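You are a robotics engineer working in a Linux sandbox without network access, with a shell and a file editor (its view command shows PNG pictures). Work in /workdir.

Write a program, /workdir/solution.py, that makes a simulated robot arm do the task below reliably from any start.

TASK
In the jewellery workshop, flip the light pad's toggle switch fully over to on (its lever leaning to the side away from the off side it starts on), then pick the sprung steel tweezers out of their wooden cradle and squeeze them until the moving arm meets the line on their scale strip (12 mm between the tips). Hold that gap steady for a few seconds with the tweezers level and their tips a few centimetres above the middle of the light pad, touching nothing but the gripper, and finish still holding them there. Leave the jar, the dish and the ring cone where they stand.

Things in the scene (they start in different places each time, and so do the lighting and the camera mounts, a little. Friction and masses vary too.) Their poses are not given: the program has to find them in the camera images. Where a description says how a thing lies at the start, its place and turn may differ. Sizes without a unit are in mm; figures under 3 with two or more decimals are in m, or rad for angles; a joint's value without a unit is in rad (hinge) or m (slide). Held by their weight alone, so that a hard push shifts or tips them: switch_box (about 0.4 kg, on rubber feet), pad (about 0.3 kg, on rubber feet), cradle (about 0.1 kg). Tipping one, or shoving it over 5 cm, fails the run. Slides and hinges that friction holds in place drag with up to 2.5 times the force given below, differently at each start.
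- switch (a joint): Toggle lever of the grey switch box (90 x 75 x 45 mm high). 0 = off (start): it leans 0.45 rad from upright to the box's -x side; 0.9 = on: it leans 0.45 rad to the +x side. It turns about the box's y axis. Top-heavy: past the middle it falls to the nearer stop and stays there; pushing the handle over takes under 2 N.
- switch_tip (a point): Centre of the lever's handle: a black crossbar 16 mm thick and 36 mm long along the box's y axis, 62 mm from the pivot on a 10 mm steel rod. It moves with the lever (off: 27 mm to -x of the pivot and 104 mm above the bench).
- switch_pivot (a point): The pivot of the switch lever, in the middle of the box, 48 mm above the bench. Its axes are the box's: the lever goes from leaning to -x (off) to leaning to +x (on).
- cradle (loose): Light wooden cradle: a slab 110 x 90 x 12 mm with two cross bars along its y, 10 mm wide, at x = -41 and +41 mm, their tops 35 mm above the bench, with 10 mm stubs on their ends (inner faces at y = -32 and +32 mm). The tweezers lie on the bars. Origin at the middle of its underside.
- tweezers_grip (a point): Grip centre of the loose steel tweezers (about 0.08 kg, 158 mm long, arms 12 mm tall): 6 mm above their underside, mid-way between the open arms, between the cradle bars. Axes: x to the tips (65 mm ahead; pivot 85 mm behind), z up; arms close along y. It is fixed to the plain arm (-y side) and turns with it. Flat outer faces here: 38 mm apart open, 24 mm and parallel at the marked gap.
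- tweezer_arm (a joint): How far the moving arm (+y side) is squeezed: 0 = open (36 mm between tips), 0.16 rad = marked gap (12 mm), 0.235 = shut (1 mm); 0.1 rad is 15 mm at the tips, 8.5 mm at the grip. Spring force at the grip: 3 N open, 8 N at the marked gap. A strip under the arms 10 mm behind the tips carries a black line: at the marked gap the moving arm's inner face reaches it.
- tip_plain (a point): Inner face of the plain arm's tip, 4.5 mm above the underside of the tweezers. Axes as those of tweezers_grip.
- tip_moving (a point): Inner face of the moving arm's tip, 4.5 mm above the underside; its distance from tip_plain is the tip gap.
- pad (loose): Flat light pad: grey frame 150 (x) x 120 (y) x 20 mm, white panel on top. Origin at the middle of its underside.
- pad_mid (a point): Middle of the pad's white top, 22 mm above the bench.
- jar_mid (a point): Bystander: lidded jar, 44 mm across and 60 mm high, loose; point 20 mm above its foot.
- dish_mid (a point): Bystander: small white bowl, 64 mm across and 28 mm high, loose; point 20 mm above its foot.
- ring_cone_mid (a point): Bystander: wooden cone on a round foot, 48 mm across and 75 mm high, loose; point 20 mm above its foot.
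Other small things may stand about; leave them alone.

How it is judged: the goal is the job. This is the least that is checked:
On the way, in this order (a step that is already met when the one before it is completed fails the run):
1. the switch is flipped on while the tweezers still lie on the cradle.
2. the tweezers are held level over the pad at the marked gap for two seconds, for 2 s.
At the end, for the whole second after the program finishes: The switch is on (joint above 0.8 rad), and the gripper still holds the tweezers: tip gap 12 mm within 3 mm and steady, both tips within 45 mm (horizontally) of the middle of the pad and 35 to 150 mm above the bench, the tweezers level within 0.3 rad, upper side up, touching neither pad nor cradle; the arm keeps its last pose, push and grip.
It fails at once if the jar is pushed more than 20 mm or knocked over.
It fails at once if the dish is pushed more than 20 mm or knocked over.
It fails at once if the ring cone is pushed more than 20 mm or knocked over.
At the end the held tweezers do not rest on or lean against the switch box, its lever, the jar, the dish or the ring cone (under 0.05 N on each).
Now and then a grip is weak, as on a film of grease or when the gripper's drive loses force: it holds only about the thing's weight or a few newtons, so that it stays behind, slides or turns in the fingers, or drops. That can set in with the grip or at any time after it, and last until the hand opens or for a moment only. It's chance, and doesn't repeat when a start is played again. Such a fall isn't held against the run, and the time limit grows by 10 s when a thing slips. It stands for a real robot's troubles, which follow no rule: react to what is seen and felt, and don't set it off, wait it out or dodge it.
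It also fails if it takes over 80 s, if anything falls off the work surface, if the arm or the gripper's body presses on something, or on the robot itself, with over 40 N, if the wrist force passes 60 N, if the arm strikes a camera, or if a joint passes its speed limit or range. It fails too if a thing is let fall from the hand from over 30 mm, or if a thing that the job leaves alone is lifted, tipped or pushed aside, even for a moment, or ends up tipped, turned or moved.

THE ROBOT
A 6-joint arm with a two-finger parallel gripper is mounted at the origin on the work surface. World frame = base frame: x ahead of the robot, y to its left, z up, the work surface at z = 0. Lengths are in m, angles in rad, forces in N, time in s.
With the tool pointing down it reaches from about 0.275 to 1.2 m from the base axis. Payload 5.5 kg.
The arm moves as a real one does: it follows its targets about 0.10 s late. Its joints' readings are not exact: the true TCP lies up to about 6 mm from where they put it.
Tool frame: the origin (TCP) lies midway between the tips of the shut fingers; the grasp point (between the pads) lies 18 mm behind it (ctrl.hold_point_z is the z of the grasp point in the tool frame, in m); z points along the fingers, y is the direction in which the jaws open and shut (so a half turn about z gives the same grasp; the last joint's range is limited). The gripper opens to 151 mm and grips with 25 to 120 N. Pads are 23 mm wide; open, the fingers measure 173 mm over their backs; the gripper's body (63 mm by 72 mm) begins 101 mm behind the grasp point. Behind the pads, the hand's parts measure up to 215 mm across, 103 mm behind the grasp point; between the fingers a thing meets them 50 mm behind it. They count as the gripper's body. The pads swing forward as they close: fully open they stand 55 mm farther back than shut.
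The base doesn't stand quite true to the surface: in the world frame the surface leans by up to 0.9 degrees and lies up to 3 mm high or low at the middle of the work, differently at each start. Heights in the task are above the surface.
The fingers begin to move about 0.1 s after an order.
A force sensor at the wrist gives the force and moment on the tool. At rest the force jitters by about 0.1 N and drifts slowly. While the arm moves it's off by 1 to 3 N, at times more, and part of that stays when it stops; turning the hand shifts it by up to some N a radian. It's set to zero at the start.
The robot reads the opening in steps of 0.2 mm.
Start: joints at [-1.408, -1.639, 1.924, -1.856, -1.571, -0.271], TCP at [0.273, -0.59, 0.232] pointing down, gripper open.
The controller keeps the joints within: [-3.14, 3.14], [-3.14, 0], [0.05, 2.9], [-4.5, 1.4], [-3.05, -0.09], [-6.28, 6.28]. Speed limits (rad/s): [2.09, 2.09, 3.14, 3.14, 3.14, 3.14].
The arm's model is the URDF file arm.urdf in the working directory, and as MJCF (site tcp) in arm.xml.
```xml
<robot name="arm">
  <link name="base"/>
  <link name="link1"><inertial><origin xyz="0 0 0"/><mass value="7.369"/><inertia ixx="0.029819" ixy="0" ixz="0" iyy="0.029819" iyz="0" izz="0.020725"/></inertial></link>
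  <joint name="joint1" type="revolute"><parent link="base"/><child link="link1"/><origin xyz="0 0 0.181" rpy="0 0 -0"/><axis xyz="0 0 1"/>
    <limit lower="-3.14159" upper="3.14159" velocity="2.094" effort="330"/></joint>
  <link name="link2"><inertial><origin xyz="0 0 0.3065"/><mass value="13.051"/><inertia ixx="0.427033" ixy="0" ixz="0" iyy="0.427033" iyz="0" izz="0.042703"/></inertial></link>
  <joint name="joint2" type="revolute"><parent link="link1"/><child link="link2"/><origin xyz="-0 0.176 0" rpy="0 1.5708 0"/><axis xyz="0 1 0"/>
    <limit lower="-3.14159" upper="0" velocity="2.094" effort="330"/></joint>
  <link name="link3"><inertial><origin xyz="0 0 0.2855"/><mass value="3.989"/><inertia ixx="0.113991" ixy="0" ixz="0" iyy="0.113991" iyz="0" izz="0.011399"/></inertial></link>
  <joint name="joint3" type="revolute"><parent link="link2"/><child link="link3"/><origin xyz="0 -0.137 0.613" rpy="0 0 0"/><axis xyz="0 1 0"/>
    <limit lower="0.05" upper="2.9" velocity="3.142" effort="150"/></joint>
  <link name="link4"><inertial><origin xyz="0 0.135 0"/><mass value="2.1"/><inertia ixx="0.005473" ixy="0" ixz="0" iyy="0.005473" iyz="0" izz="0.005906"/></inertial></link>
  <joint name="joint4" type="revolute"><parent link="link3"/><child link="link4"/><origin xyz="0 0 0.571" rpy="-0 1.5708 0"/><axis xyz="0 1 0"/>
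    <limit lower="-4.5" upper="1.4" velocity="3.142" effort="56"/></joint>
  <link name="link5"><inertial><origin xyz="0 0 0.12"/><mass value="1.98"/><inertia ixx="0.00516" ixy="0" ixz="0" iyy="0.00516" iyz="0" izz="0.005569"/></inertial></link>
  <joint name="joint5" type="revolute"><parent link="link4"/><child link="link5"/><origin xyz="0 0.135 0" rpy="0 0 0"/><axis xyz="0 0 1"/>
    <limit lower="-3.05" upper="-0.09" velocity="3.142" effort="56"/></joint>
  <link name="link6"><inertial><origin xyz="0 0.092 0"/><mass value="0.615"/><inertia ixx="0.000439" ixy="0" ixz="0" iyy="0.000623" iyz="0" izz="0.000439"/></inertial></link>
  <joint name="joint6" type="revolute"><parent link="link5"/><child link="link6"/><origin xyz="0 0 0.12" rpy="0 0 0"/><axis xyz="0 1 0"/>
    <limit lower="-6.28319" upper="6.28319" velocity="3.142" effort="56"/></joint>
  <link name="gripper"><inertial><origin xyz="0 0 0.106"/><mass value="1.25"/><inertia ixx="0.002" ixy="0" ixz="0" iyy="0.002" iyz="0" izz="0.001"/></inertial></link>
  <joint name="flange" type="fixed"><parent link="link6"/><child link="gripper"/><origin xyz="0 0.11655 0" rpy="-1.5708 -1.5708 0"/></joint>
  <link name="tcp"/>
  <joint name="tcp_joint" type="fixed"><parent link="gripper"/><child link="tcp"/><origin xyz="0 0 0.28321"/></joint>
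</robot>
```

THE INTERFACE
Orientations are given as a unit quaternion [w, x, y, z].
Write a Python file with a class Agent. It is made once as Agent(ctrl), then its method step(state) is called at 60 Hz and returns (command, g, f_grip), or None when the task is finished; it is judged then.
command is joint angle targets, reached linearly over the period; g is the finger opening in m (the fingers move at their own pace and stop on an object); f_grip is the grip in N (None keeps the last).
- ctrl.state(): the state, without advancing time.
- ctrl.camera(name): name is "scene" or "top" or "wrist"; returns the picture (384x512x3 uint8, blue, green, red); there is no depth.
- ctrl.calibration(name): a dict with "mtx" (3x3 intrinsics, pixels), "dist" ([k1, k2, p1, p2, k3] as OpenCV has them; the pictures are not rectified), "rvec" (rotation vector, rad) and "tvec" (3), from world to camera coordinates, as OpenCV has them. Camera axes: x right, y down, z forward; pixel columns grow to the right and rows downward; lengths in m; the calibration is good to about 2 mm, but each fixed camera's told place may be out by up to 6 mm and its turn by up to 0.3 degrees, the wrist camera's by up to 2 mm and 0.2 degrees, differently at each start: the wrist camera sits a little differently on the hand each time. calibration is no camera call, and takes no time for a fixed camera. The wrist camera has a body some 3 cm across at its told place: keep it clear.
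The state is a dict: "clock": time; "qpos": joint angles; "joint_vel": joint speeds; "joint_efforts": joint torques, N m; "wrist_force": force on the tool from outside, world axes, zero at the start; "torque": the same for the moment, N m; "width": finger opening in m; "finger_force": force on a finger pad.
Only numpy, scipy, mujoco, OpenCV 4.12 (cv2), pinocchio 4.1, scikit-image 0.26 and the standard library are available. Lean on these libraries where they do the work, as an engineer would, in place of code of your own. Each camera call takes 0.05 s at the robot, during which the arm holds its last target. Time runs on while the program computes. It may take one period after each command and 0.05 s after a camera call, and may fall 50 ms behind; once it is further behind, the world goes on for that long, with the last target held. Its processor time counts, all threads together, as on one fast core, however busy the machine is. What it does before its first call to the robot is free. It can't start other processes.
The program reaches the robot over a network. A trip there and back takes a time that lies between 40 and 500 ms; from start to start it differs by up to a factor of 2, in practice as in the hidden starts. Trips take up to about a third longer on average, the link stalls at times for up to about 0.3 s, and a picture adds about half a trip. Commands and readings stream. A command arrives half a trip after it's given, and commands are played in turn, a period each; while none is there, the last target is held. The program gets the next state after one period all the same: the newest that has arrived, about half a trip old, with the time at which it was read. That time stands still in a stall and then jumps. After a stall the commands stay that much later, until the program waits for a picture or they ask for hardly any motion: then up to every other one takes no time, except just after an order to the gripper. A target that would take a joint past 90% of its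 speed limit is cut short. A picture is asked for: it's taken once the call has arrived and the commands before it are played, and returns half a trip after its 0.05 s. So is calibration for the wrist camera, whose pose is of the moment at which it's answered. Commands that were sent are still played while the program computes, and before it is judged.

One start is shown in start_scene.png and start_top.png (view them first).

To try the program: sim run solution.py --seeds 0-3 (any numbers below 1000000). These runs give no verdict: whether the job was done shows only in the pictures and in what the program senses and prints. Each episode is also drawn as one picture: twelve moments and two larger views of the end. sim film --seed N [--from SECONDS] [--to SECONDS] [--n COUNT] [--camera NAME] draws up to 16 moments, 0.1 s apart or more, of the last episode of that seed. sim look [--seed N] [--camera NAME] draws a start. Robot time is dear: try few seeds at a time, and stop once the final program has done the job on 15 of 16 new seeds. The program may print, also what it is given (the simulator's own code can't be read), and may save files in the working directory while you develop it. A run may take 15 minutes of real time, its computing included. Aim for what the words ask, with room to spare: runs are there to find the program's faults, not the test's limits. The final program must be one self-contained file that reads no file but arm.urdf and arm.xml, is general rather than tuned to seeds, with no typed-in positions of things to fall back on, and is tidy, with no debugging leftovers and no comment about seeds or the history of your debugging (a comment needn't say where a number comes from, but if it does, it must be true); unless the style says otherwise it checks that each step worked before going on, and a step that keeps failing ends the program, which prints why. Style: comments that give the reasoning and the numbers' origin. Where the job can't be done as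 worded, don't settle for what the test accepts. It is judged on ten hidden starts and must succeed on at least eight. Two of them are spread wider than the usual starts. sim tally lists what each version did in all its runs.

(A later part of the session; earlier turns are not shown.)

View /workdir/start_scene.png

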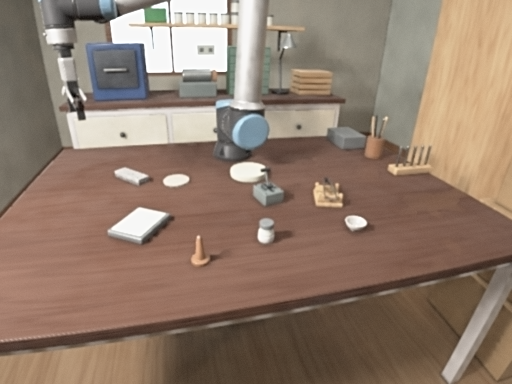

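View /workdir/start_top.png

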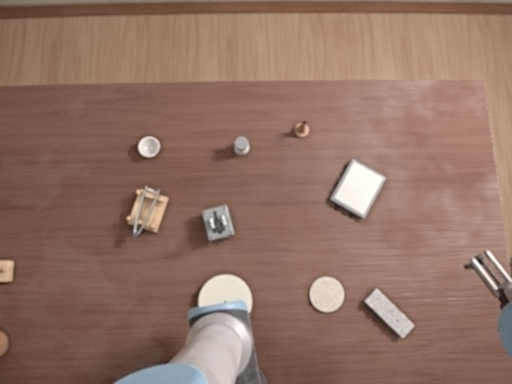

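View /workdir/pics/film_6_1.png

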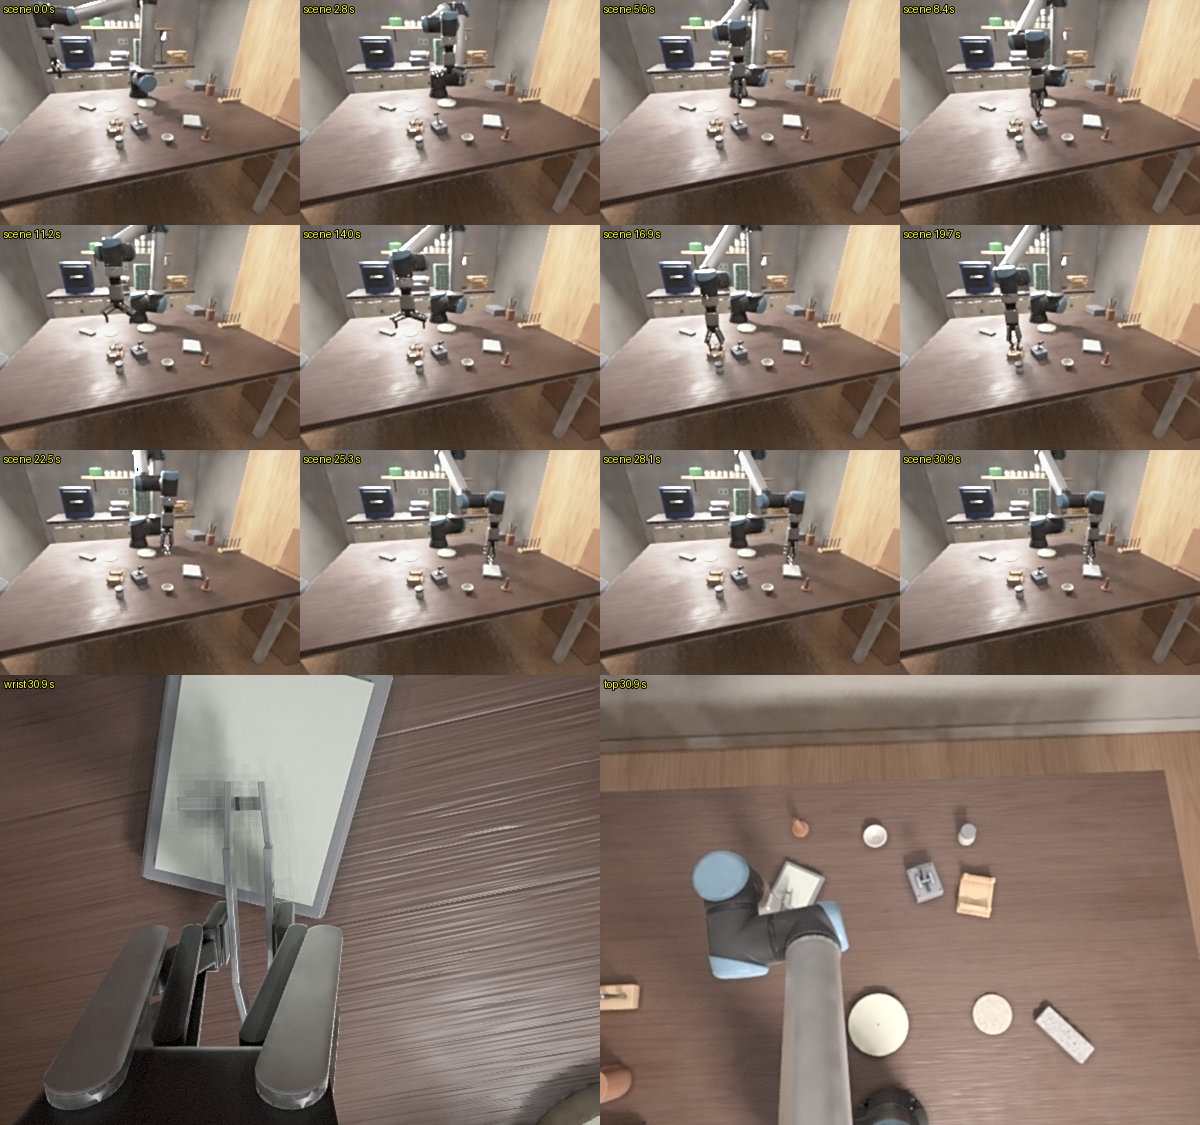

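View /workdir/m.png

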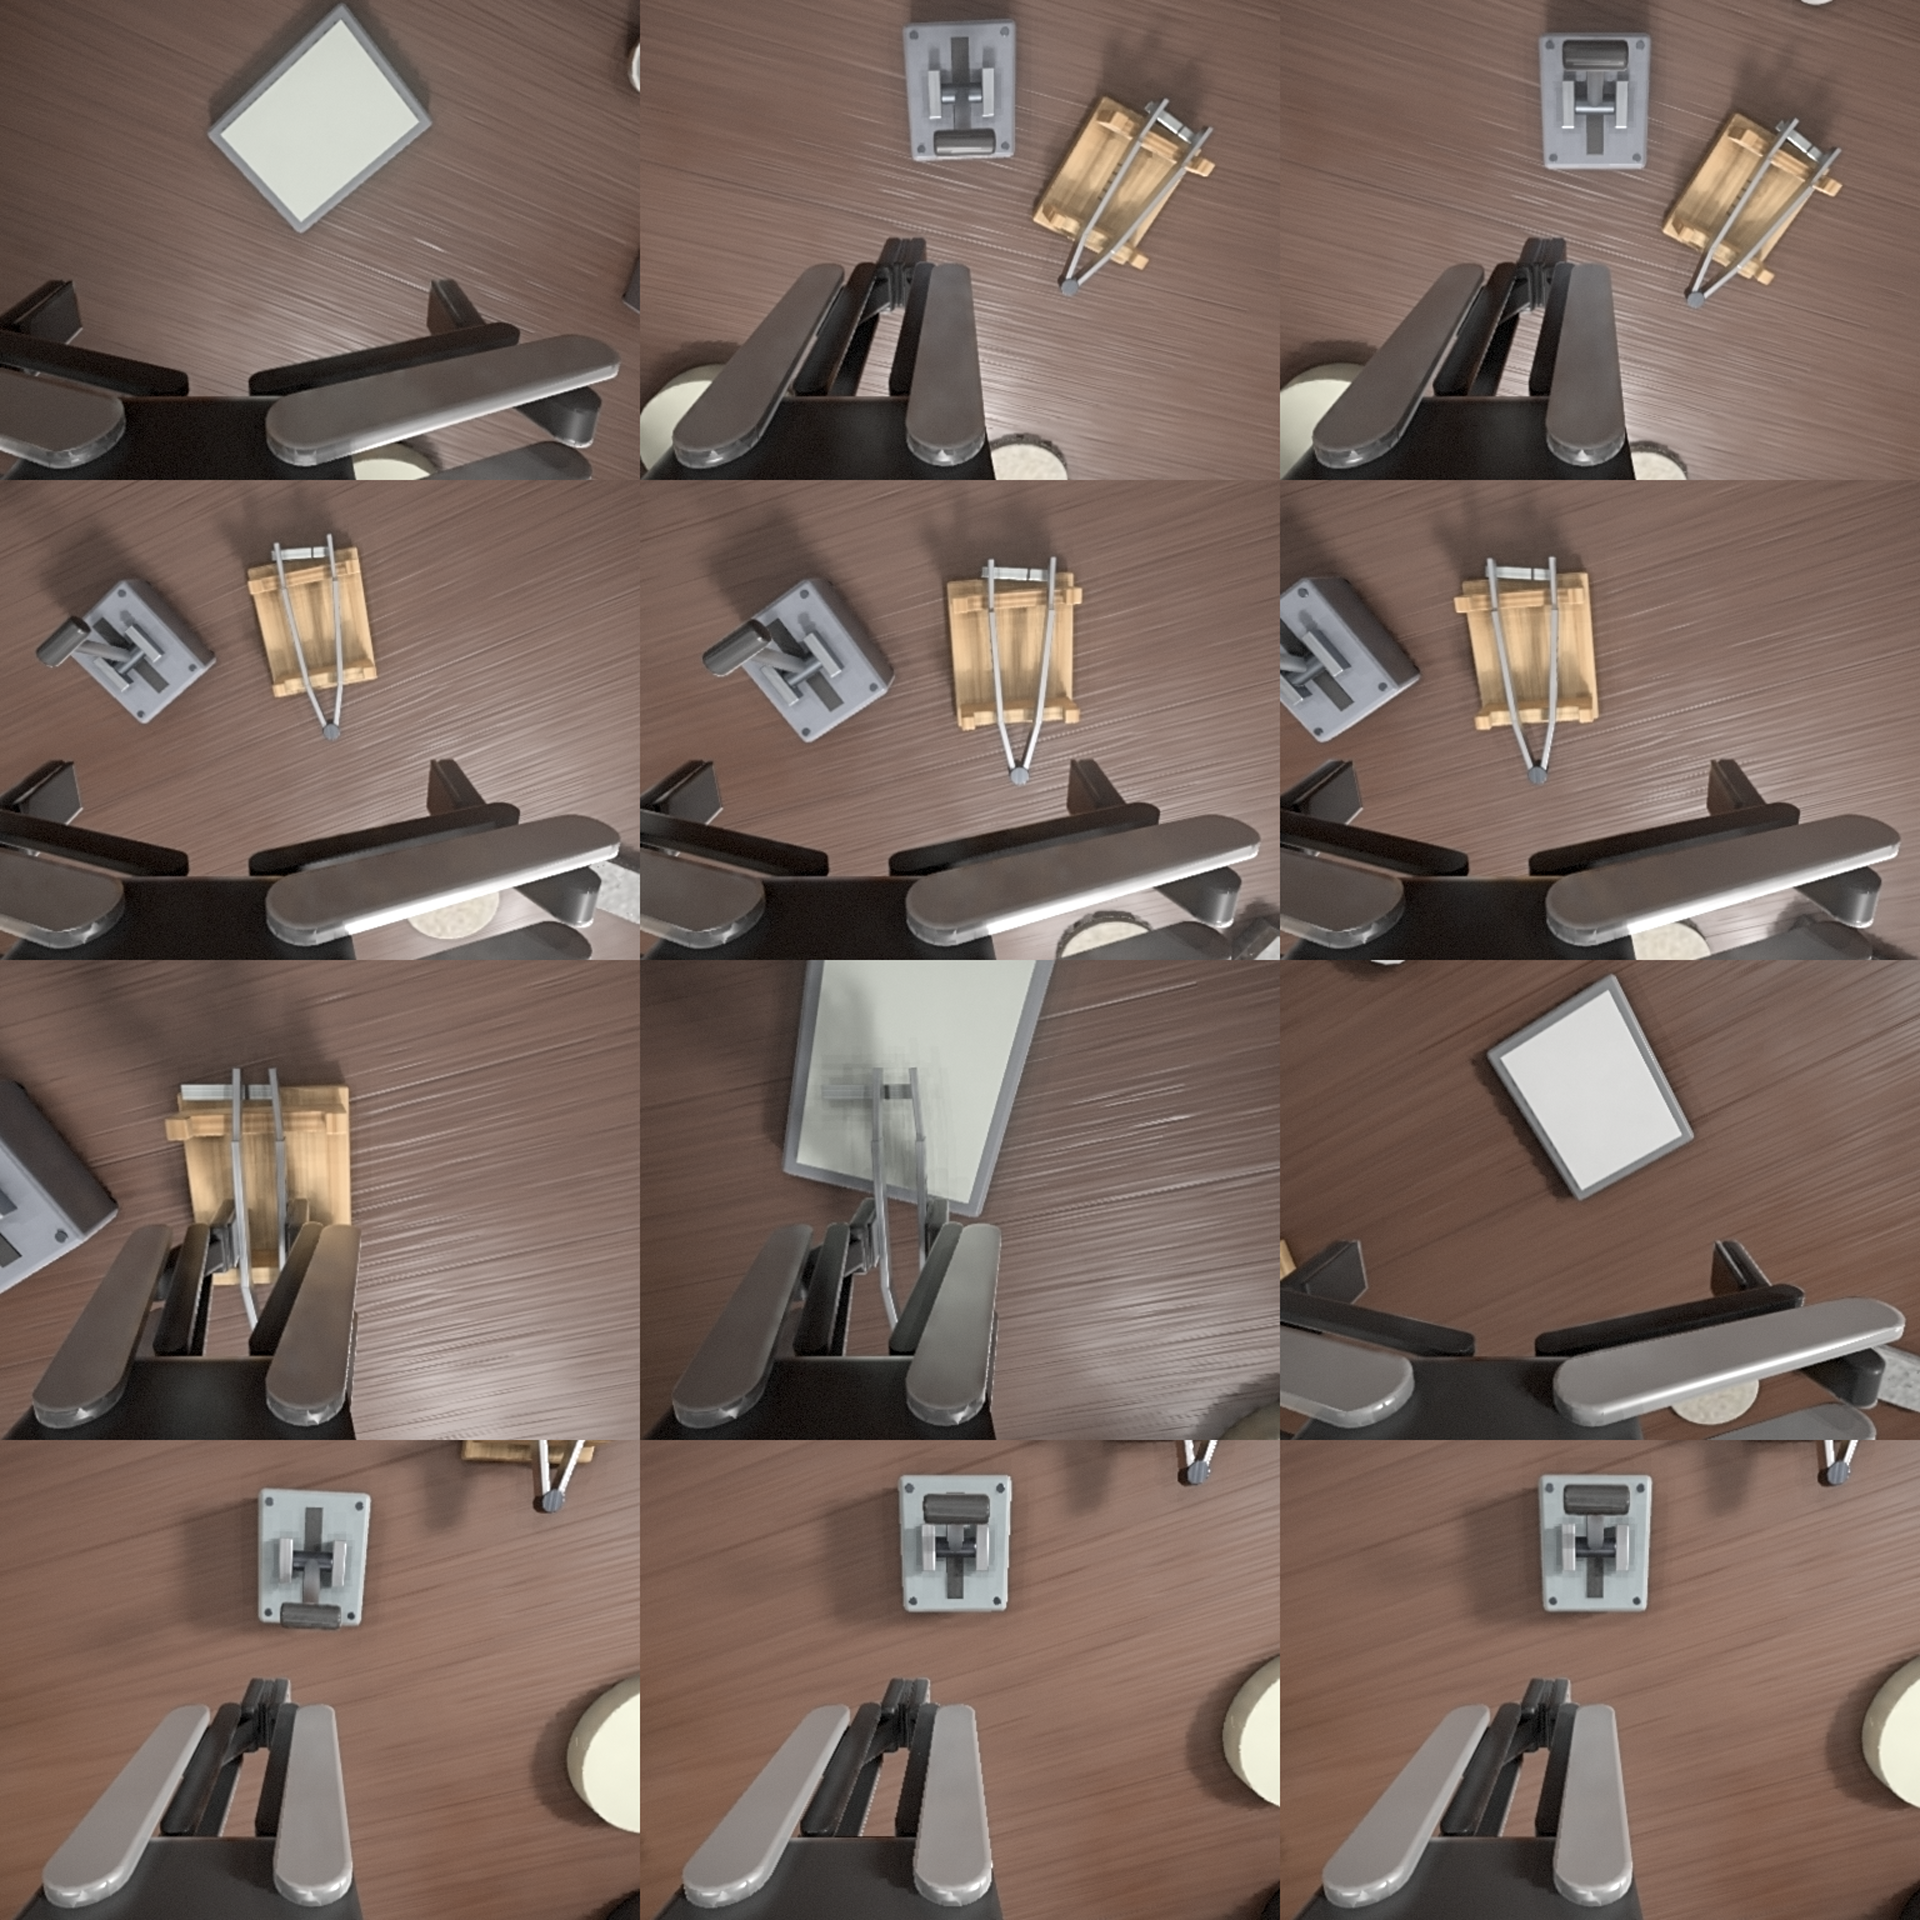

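```bash
cd /workdir; cat > dev/t3.py <<'E'
import sys,pickle,glob,time; sys.path.insert(0,'.')
from solution import *
np.set_printoptions(precision=4,suppress=True,linewidth=200)
A=Arm()
for f in ('321370','314303','312283'):
    R,C,L=pickle.load(open(f'dev/r_{f}.pkl','rb'));V=lambda i:View(*R[i])
    pad=C[0][3];v=V(1)
    for size in ((.134,.104),(.15,.12)):
        T=pad.copy();T[2,3]=.02 if size[0]>.14 else T[2,3]
        c=v.camera[:3,3]; T[:3,3]=c+(pad[:3,3]-c)*(T[2,3]-c[2])/(pad[2,3]-c[2])
        p,n=rectangle_outline(size); T,s=fit_outline([v],T,(p,n),edge_response,1.5,np.array([3,2,2])*MM,.002)
        o,_=search_across(v,apply(T,p),n@T[:3,:3].T,edge_response,2*MM);print(size,T[:3,3],s,o.reshape(4,-1).mean(1)*1e3)
    ft=[c for c in C if c[0]=='fit_tweezers'][0];T=ft[3][0]
    for i in ft[1]:
        p,n=tweezers_outline();o,_=search_across(V(i),apply(T,p),n@T[:3,:3].T,steel_response,3*MM);a,b=np.split(o,2);print((a-b)*1e3)
    if f=='314303':
        box=C[1][3]@pose(yaw=np.pi)
        for st,q,g in L:
            x=apply(np.linalg.inv(box),A.forward(st['qpos'])[:3,3])
            if x[2]<.06 and -.05<x[0]<.01 and abs(x[1])<.01 and round(st['clock']*60)%3==0: print('%.2f'%st['clock'],x*1e3,st['finger_force'],st['torque']@box[:3,1])
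E
python dev/t3.py; sim film --seed 2 --from 7.0 --to 9.2 --n 12 --camera wrist
```

```text
(0.134, 0.104) [0.6116 0.2544 0.0115] 1.0 [ 0.2292  0.2083 -0.3333 -0.2292]
(0.15, 0.12) [0.6122 0.255  0.0168] 0.875 [-0.0417 -0.4375  0.0417 -0.5833]
[ 3.    2.    1.25  0.5  -0.25 -1.   -0.5  -0.25 -0.5  -0.5  -0.25 -0.25 -0.25 -0.25  0.    0.    0.    0.    0.   -0.25 -0.5   0.25  0.5   0.5   0.   -0.25 -3.25]
[ 2.75  1.75  1.25  0.25 -0.25 -1.25 -0.75 -1.   -0.75 -0.5  -0.25 -0.25 -0.25 -0.25 -0.25 -0.25  0.    0.   -0.25 -0.25  0.    0.5   0.5   0.   -0.25 -0.5   0.25]
(0.134, 0.104) [ 0.6114 -0.2896  0.0092] 1.0 [ 0.0417  0.2083 -0.25   -0.2292]
(0.15, 0.12) [ 0.6124 -0.2901  0.0141] 1.0 [-0.0625 -0.125   0.1667  0.1042]
[ 2.5   1.75  1.    0.25 -0.25 -1.   -0.5  -0.25 -0.5  -0.5  -0.25  0.    0.    0.    0.25  0.25  0.    0.    0.   -0.25 -0.25 -0.25  0.25  0.   -0.5  -1.   -0.75]
[ 2.    1.75  0.75  0.   -1.   -1.75 -1.   -0.25 -0.25 -0.5  -0.5   0.    0.    0.    0.   -0.25  0.   -0.25 -0.25 -0.25 -0.5   0.25  0.25  0.5   0.5  -0.25 -0.5 ]
6.65 [-48.4982   0.0078  51.8287] 0.0 0.040354340082938034
6.66 [-48.0479   0.007   51.834 ] 0.0 0.056515426185823274
6.75 [-42.4773   0.0687  51.8424] 1.3504241220653057 1.0577086136553135
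6.80 [-38.8447   0.0683  51.8148] 1.0346054658293724 0.7943489353879377
6.81 [-38.2188   0.072   51.8248] 0.9918922372162342 0.7664439627546682
6.84 [-35.6364   0.0873  51.8539] 0.8399975392967463 0.6388820169199257
6.90 [-31.0192   0.064   51.8686] 0.637711244635284 0.47188067096468633
6.95 [-27.0887   0.0623  51.8669] 0.5070072412490845 0.35503994465933975
6.96 [-26.4218   0.0607  51.8717] 0.48763231839984655 0.3424066854923841
6.99 [-23.8329   0.0451  51.862 ] 0.41851218324154615 0.285412543893773
7.05 [-19.5181   0.0425  51.8677] 0.3189757280051708 0.20616708249031215
7.10 [-16.0795   0.0434  51.9148] 0.2483528747688979 0.13104093047992676
7.11 [-15.5304   0.0439  51.9062] 0.23827588185667992 0.12465283061623145
7.15 [-13.0007   0.0254  51.8683] 0.19130335247609764 0.08917356920684741
7.20 [-10.2907   0.0304  51.8587] 0.14329294877825305 0.036965698324025284
7.25 [-8.0186  0.0291 51.848 ] 0.11374871617590543 0.020608341691708616
7.26 [-7.7069  0.0234 51.8315] 0.1081597309166682 0.016746026730135578
7.30 [-6.2236  0.0063 51.8244] 0.08338992716744542 0.009663976324045932
7.34 [-5.0689 -0.0043 51.8127] 0.05916266469284892 -0.01629668478273601
7.36 [-4.7056 -0.0075 51.7997] 0.04972883267328143 -0.0213410265158727
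7.44 [-3.4427 -0.0097 51.8139] 0.01326767000136897 -0.03648403205709556
7.46 [-3.313  -0.0082 51.816 ] 0.009962992917280644 -0.035782429930068055
7.50 [-3.1048  0.0003 51.8233] 0.0008748518121137749 -0.04545392489057353
7.55 [-3.2189  0.0108 51.9362] 0.0 -0.08471910071872277
7.59 [-3.895  -0.0354 52.3548] 0.0 -0.1712236250823556
7.61 [-4.3407 -0.0483 52.6867] 0.0 -0.1882027968220762
7.65 [-6.1909 -0.0828 54.0311] 0.0 -0.2236304265524506
7.66 [-6.6905 -0.0934 54.3975] 0.0 -0.22610422684210982
7.69 [-9.1786 -0.1184 56.2045] 0.0 -0.22765295570649705
7.71 [-10.6914  -0.1272  57.3218] 0.0 -0.21937871805014655
7.74 [-14.2392  -0.128   59.962 ] 0.0 -0.1984445363989863
10.44 [-48.545   -0.1496  51.3348] 0.0 0.04454837425475258
10.46 [-47.5867  -0.1475  51.3348] 0.0 0.04343993342587298
10.50 [-45.0162  -0.1366  51.3294] 0.0 0.0403817189025154
10.55 [-41.6516  -0.1205  51.3238] 0.0 0.033941524019600385
10.60 [-38.0367  -0.1129  51.2893] 0.0 0.026629740863451594
10.65 [-34.2272  -0.0899  51.3163] 0.0 0.014825880985313268
10.70 [-30.3107  -0.0809  51.3326] 0.0 0.005149947353984435
10.71 [-29.656   -0.0758  51.3264] 0.0 0.0018879615170003306
10.74 [-27.0246  -0.0856  51.3187] 0.0 -0.014985745754402084
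10.80 [-22.4562  -0.0537  51.3418] 0.0 -0.02140560463513455
10.85 [-18.6761  -0.0527  51.3369] 0.0 -0.03560948760344497
10.86 [-18.0698  -0.0511  51.3323] 0.0 -0.02669398030864957
10.90 [-15.1038  -0.0351  51.4074] 0.0 -0.03663537846505668
10.95 [-11.7882  -0.0296  51.376 ] 0.0 -0.049077546876627125
11.00 [-8.8262 -0.0169 51.3573] 0.0 -0.05260222275967159
11.00 [-8.8262 -0.0169 51.3573] 0.0 -0.05260222275967159
11.06 [-5.826  -0.0255 51.3398] 0.0 -0.05618640670047628
11.10 [-4.0314 -0.023  51.3336] 0.0 -0.07488023966437257
11.15 [-2.2612 -0.009  51.3347] 0.0 -0.06184202854017356
11.19 [-1.121  -0.0245 51.3197] 0.0 -0.05894915799107888
11.19 [-1.121  -0.0245 51.3197] 0.0 -0.05894915799107888
11.21 [-0.7513 -0.0137 51.319 ] 0.0 -0.062252414397263596
11.26 [ 0.1309 -0.0046 51.3247] 0.0 -0.04327504418955376
11.31 [ 0.6919  0.0014 51.3368] 0.0 -0.051826662368149985
11.34 [ 0.8834 -0.0033 51.3301] 0.0 -0.03896975422059032
11.36 [ 0.9373 -0.0134 51.3311] 0.0 -0.04559976929411339
11.40 [ 0.8316 -0.001  51.4251] 0.0 -0.08903174232500713
11.45 [ 0.0243 -0.0376 51.9349] 0.0 -0.17417091700687357
11.49 [-1.3379 -0.056  52.8879] 0.0 -0.06596282320371391
11.51 [-2.0097 -0.0787 53.3476] 0.0 -0.19060737412635684
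11.55 [-4.404  -0.1104 55.0113] 0.0 -0.2392737115395801
11.59 [-8.0256 -0.1432 57.4895] 0.0 -0.22949748683164337
11.61 [-9.7793 -0.1591 58.7302] 0.0 -0.21160247155464074
(0.134, 0.104) [0.4548 0.366  0.0105] 1.0 [ 0.0625  0.125  -0.1458 -0.1667]
(0.15, 0.12) [0.456  0.3665 0.0173] 1.0 [-0.1458 -0.2292  0.1875  0.25  ]
[ 2.75  2.    1.25  0.75 -0.25 -1.    0.    0.   -0.25 -0.25 -0.25  0.    0.    0.   -0.25 -0.25 -0.25 -0.25 -0.5  -0.5  -0.5  -0.25 -0.25  0.    0.   -1.5  -3.5 ]
[ 2.25  2.    1.    0.25 -0.5  -1.25 -0.5  -0.25 -0.5  -0.25 -0.25 -0.25 -0.25 -0.25 -0.25 -0.5  -0.75 -0.5  -0.5  -0.75 -0.5   0.    0.25  0.5   0.   -0.75 -0.25]
picture: /workdir/pics/part_0_2.png
```

View /workdir/pics/part_0_2.png

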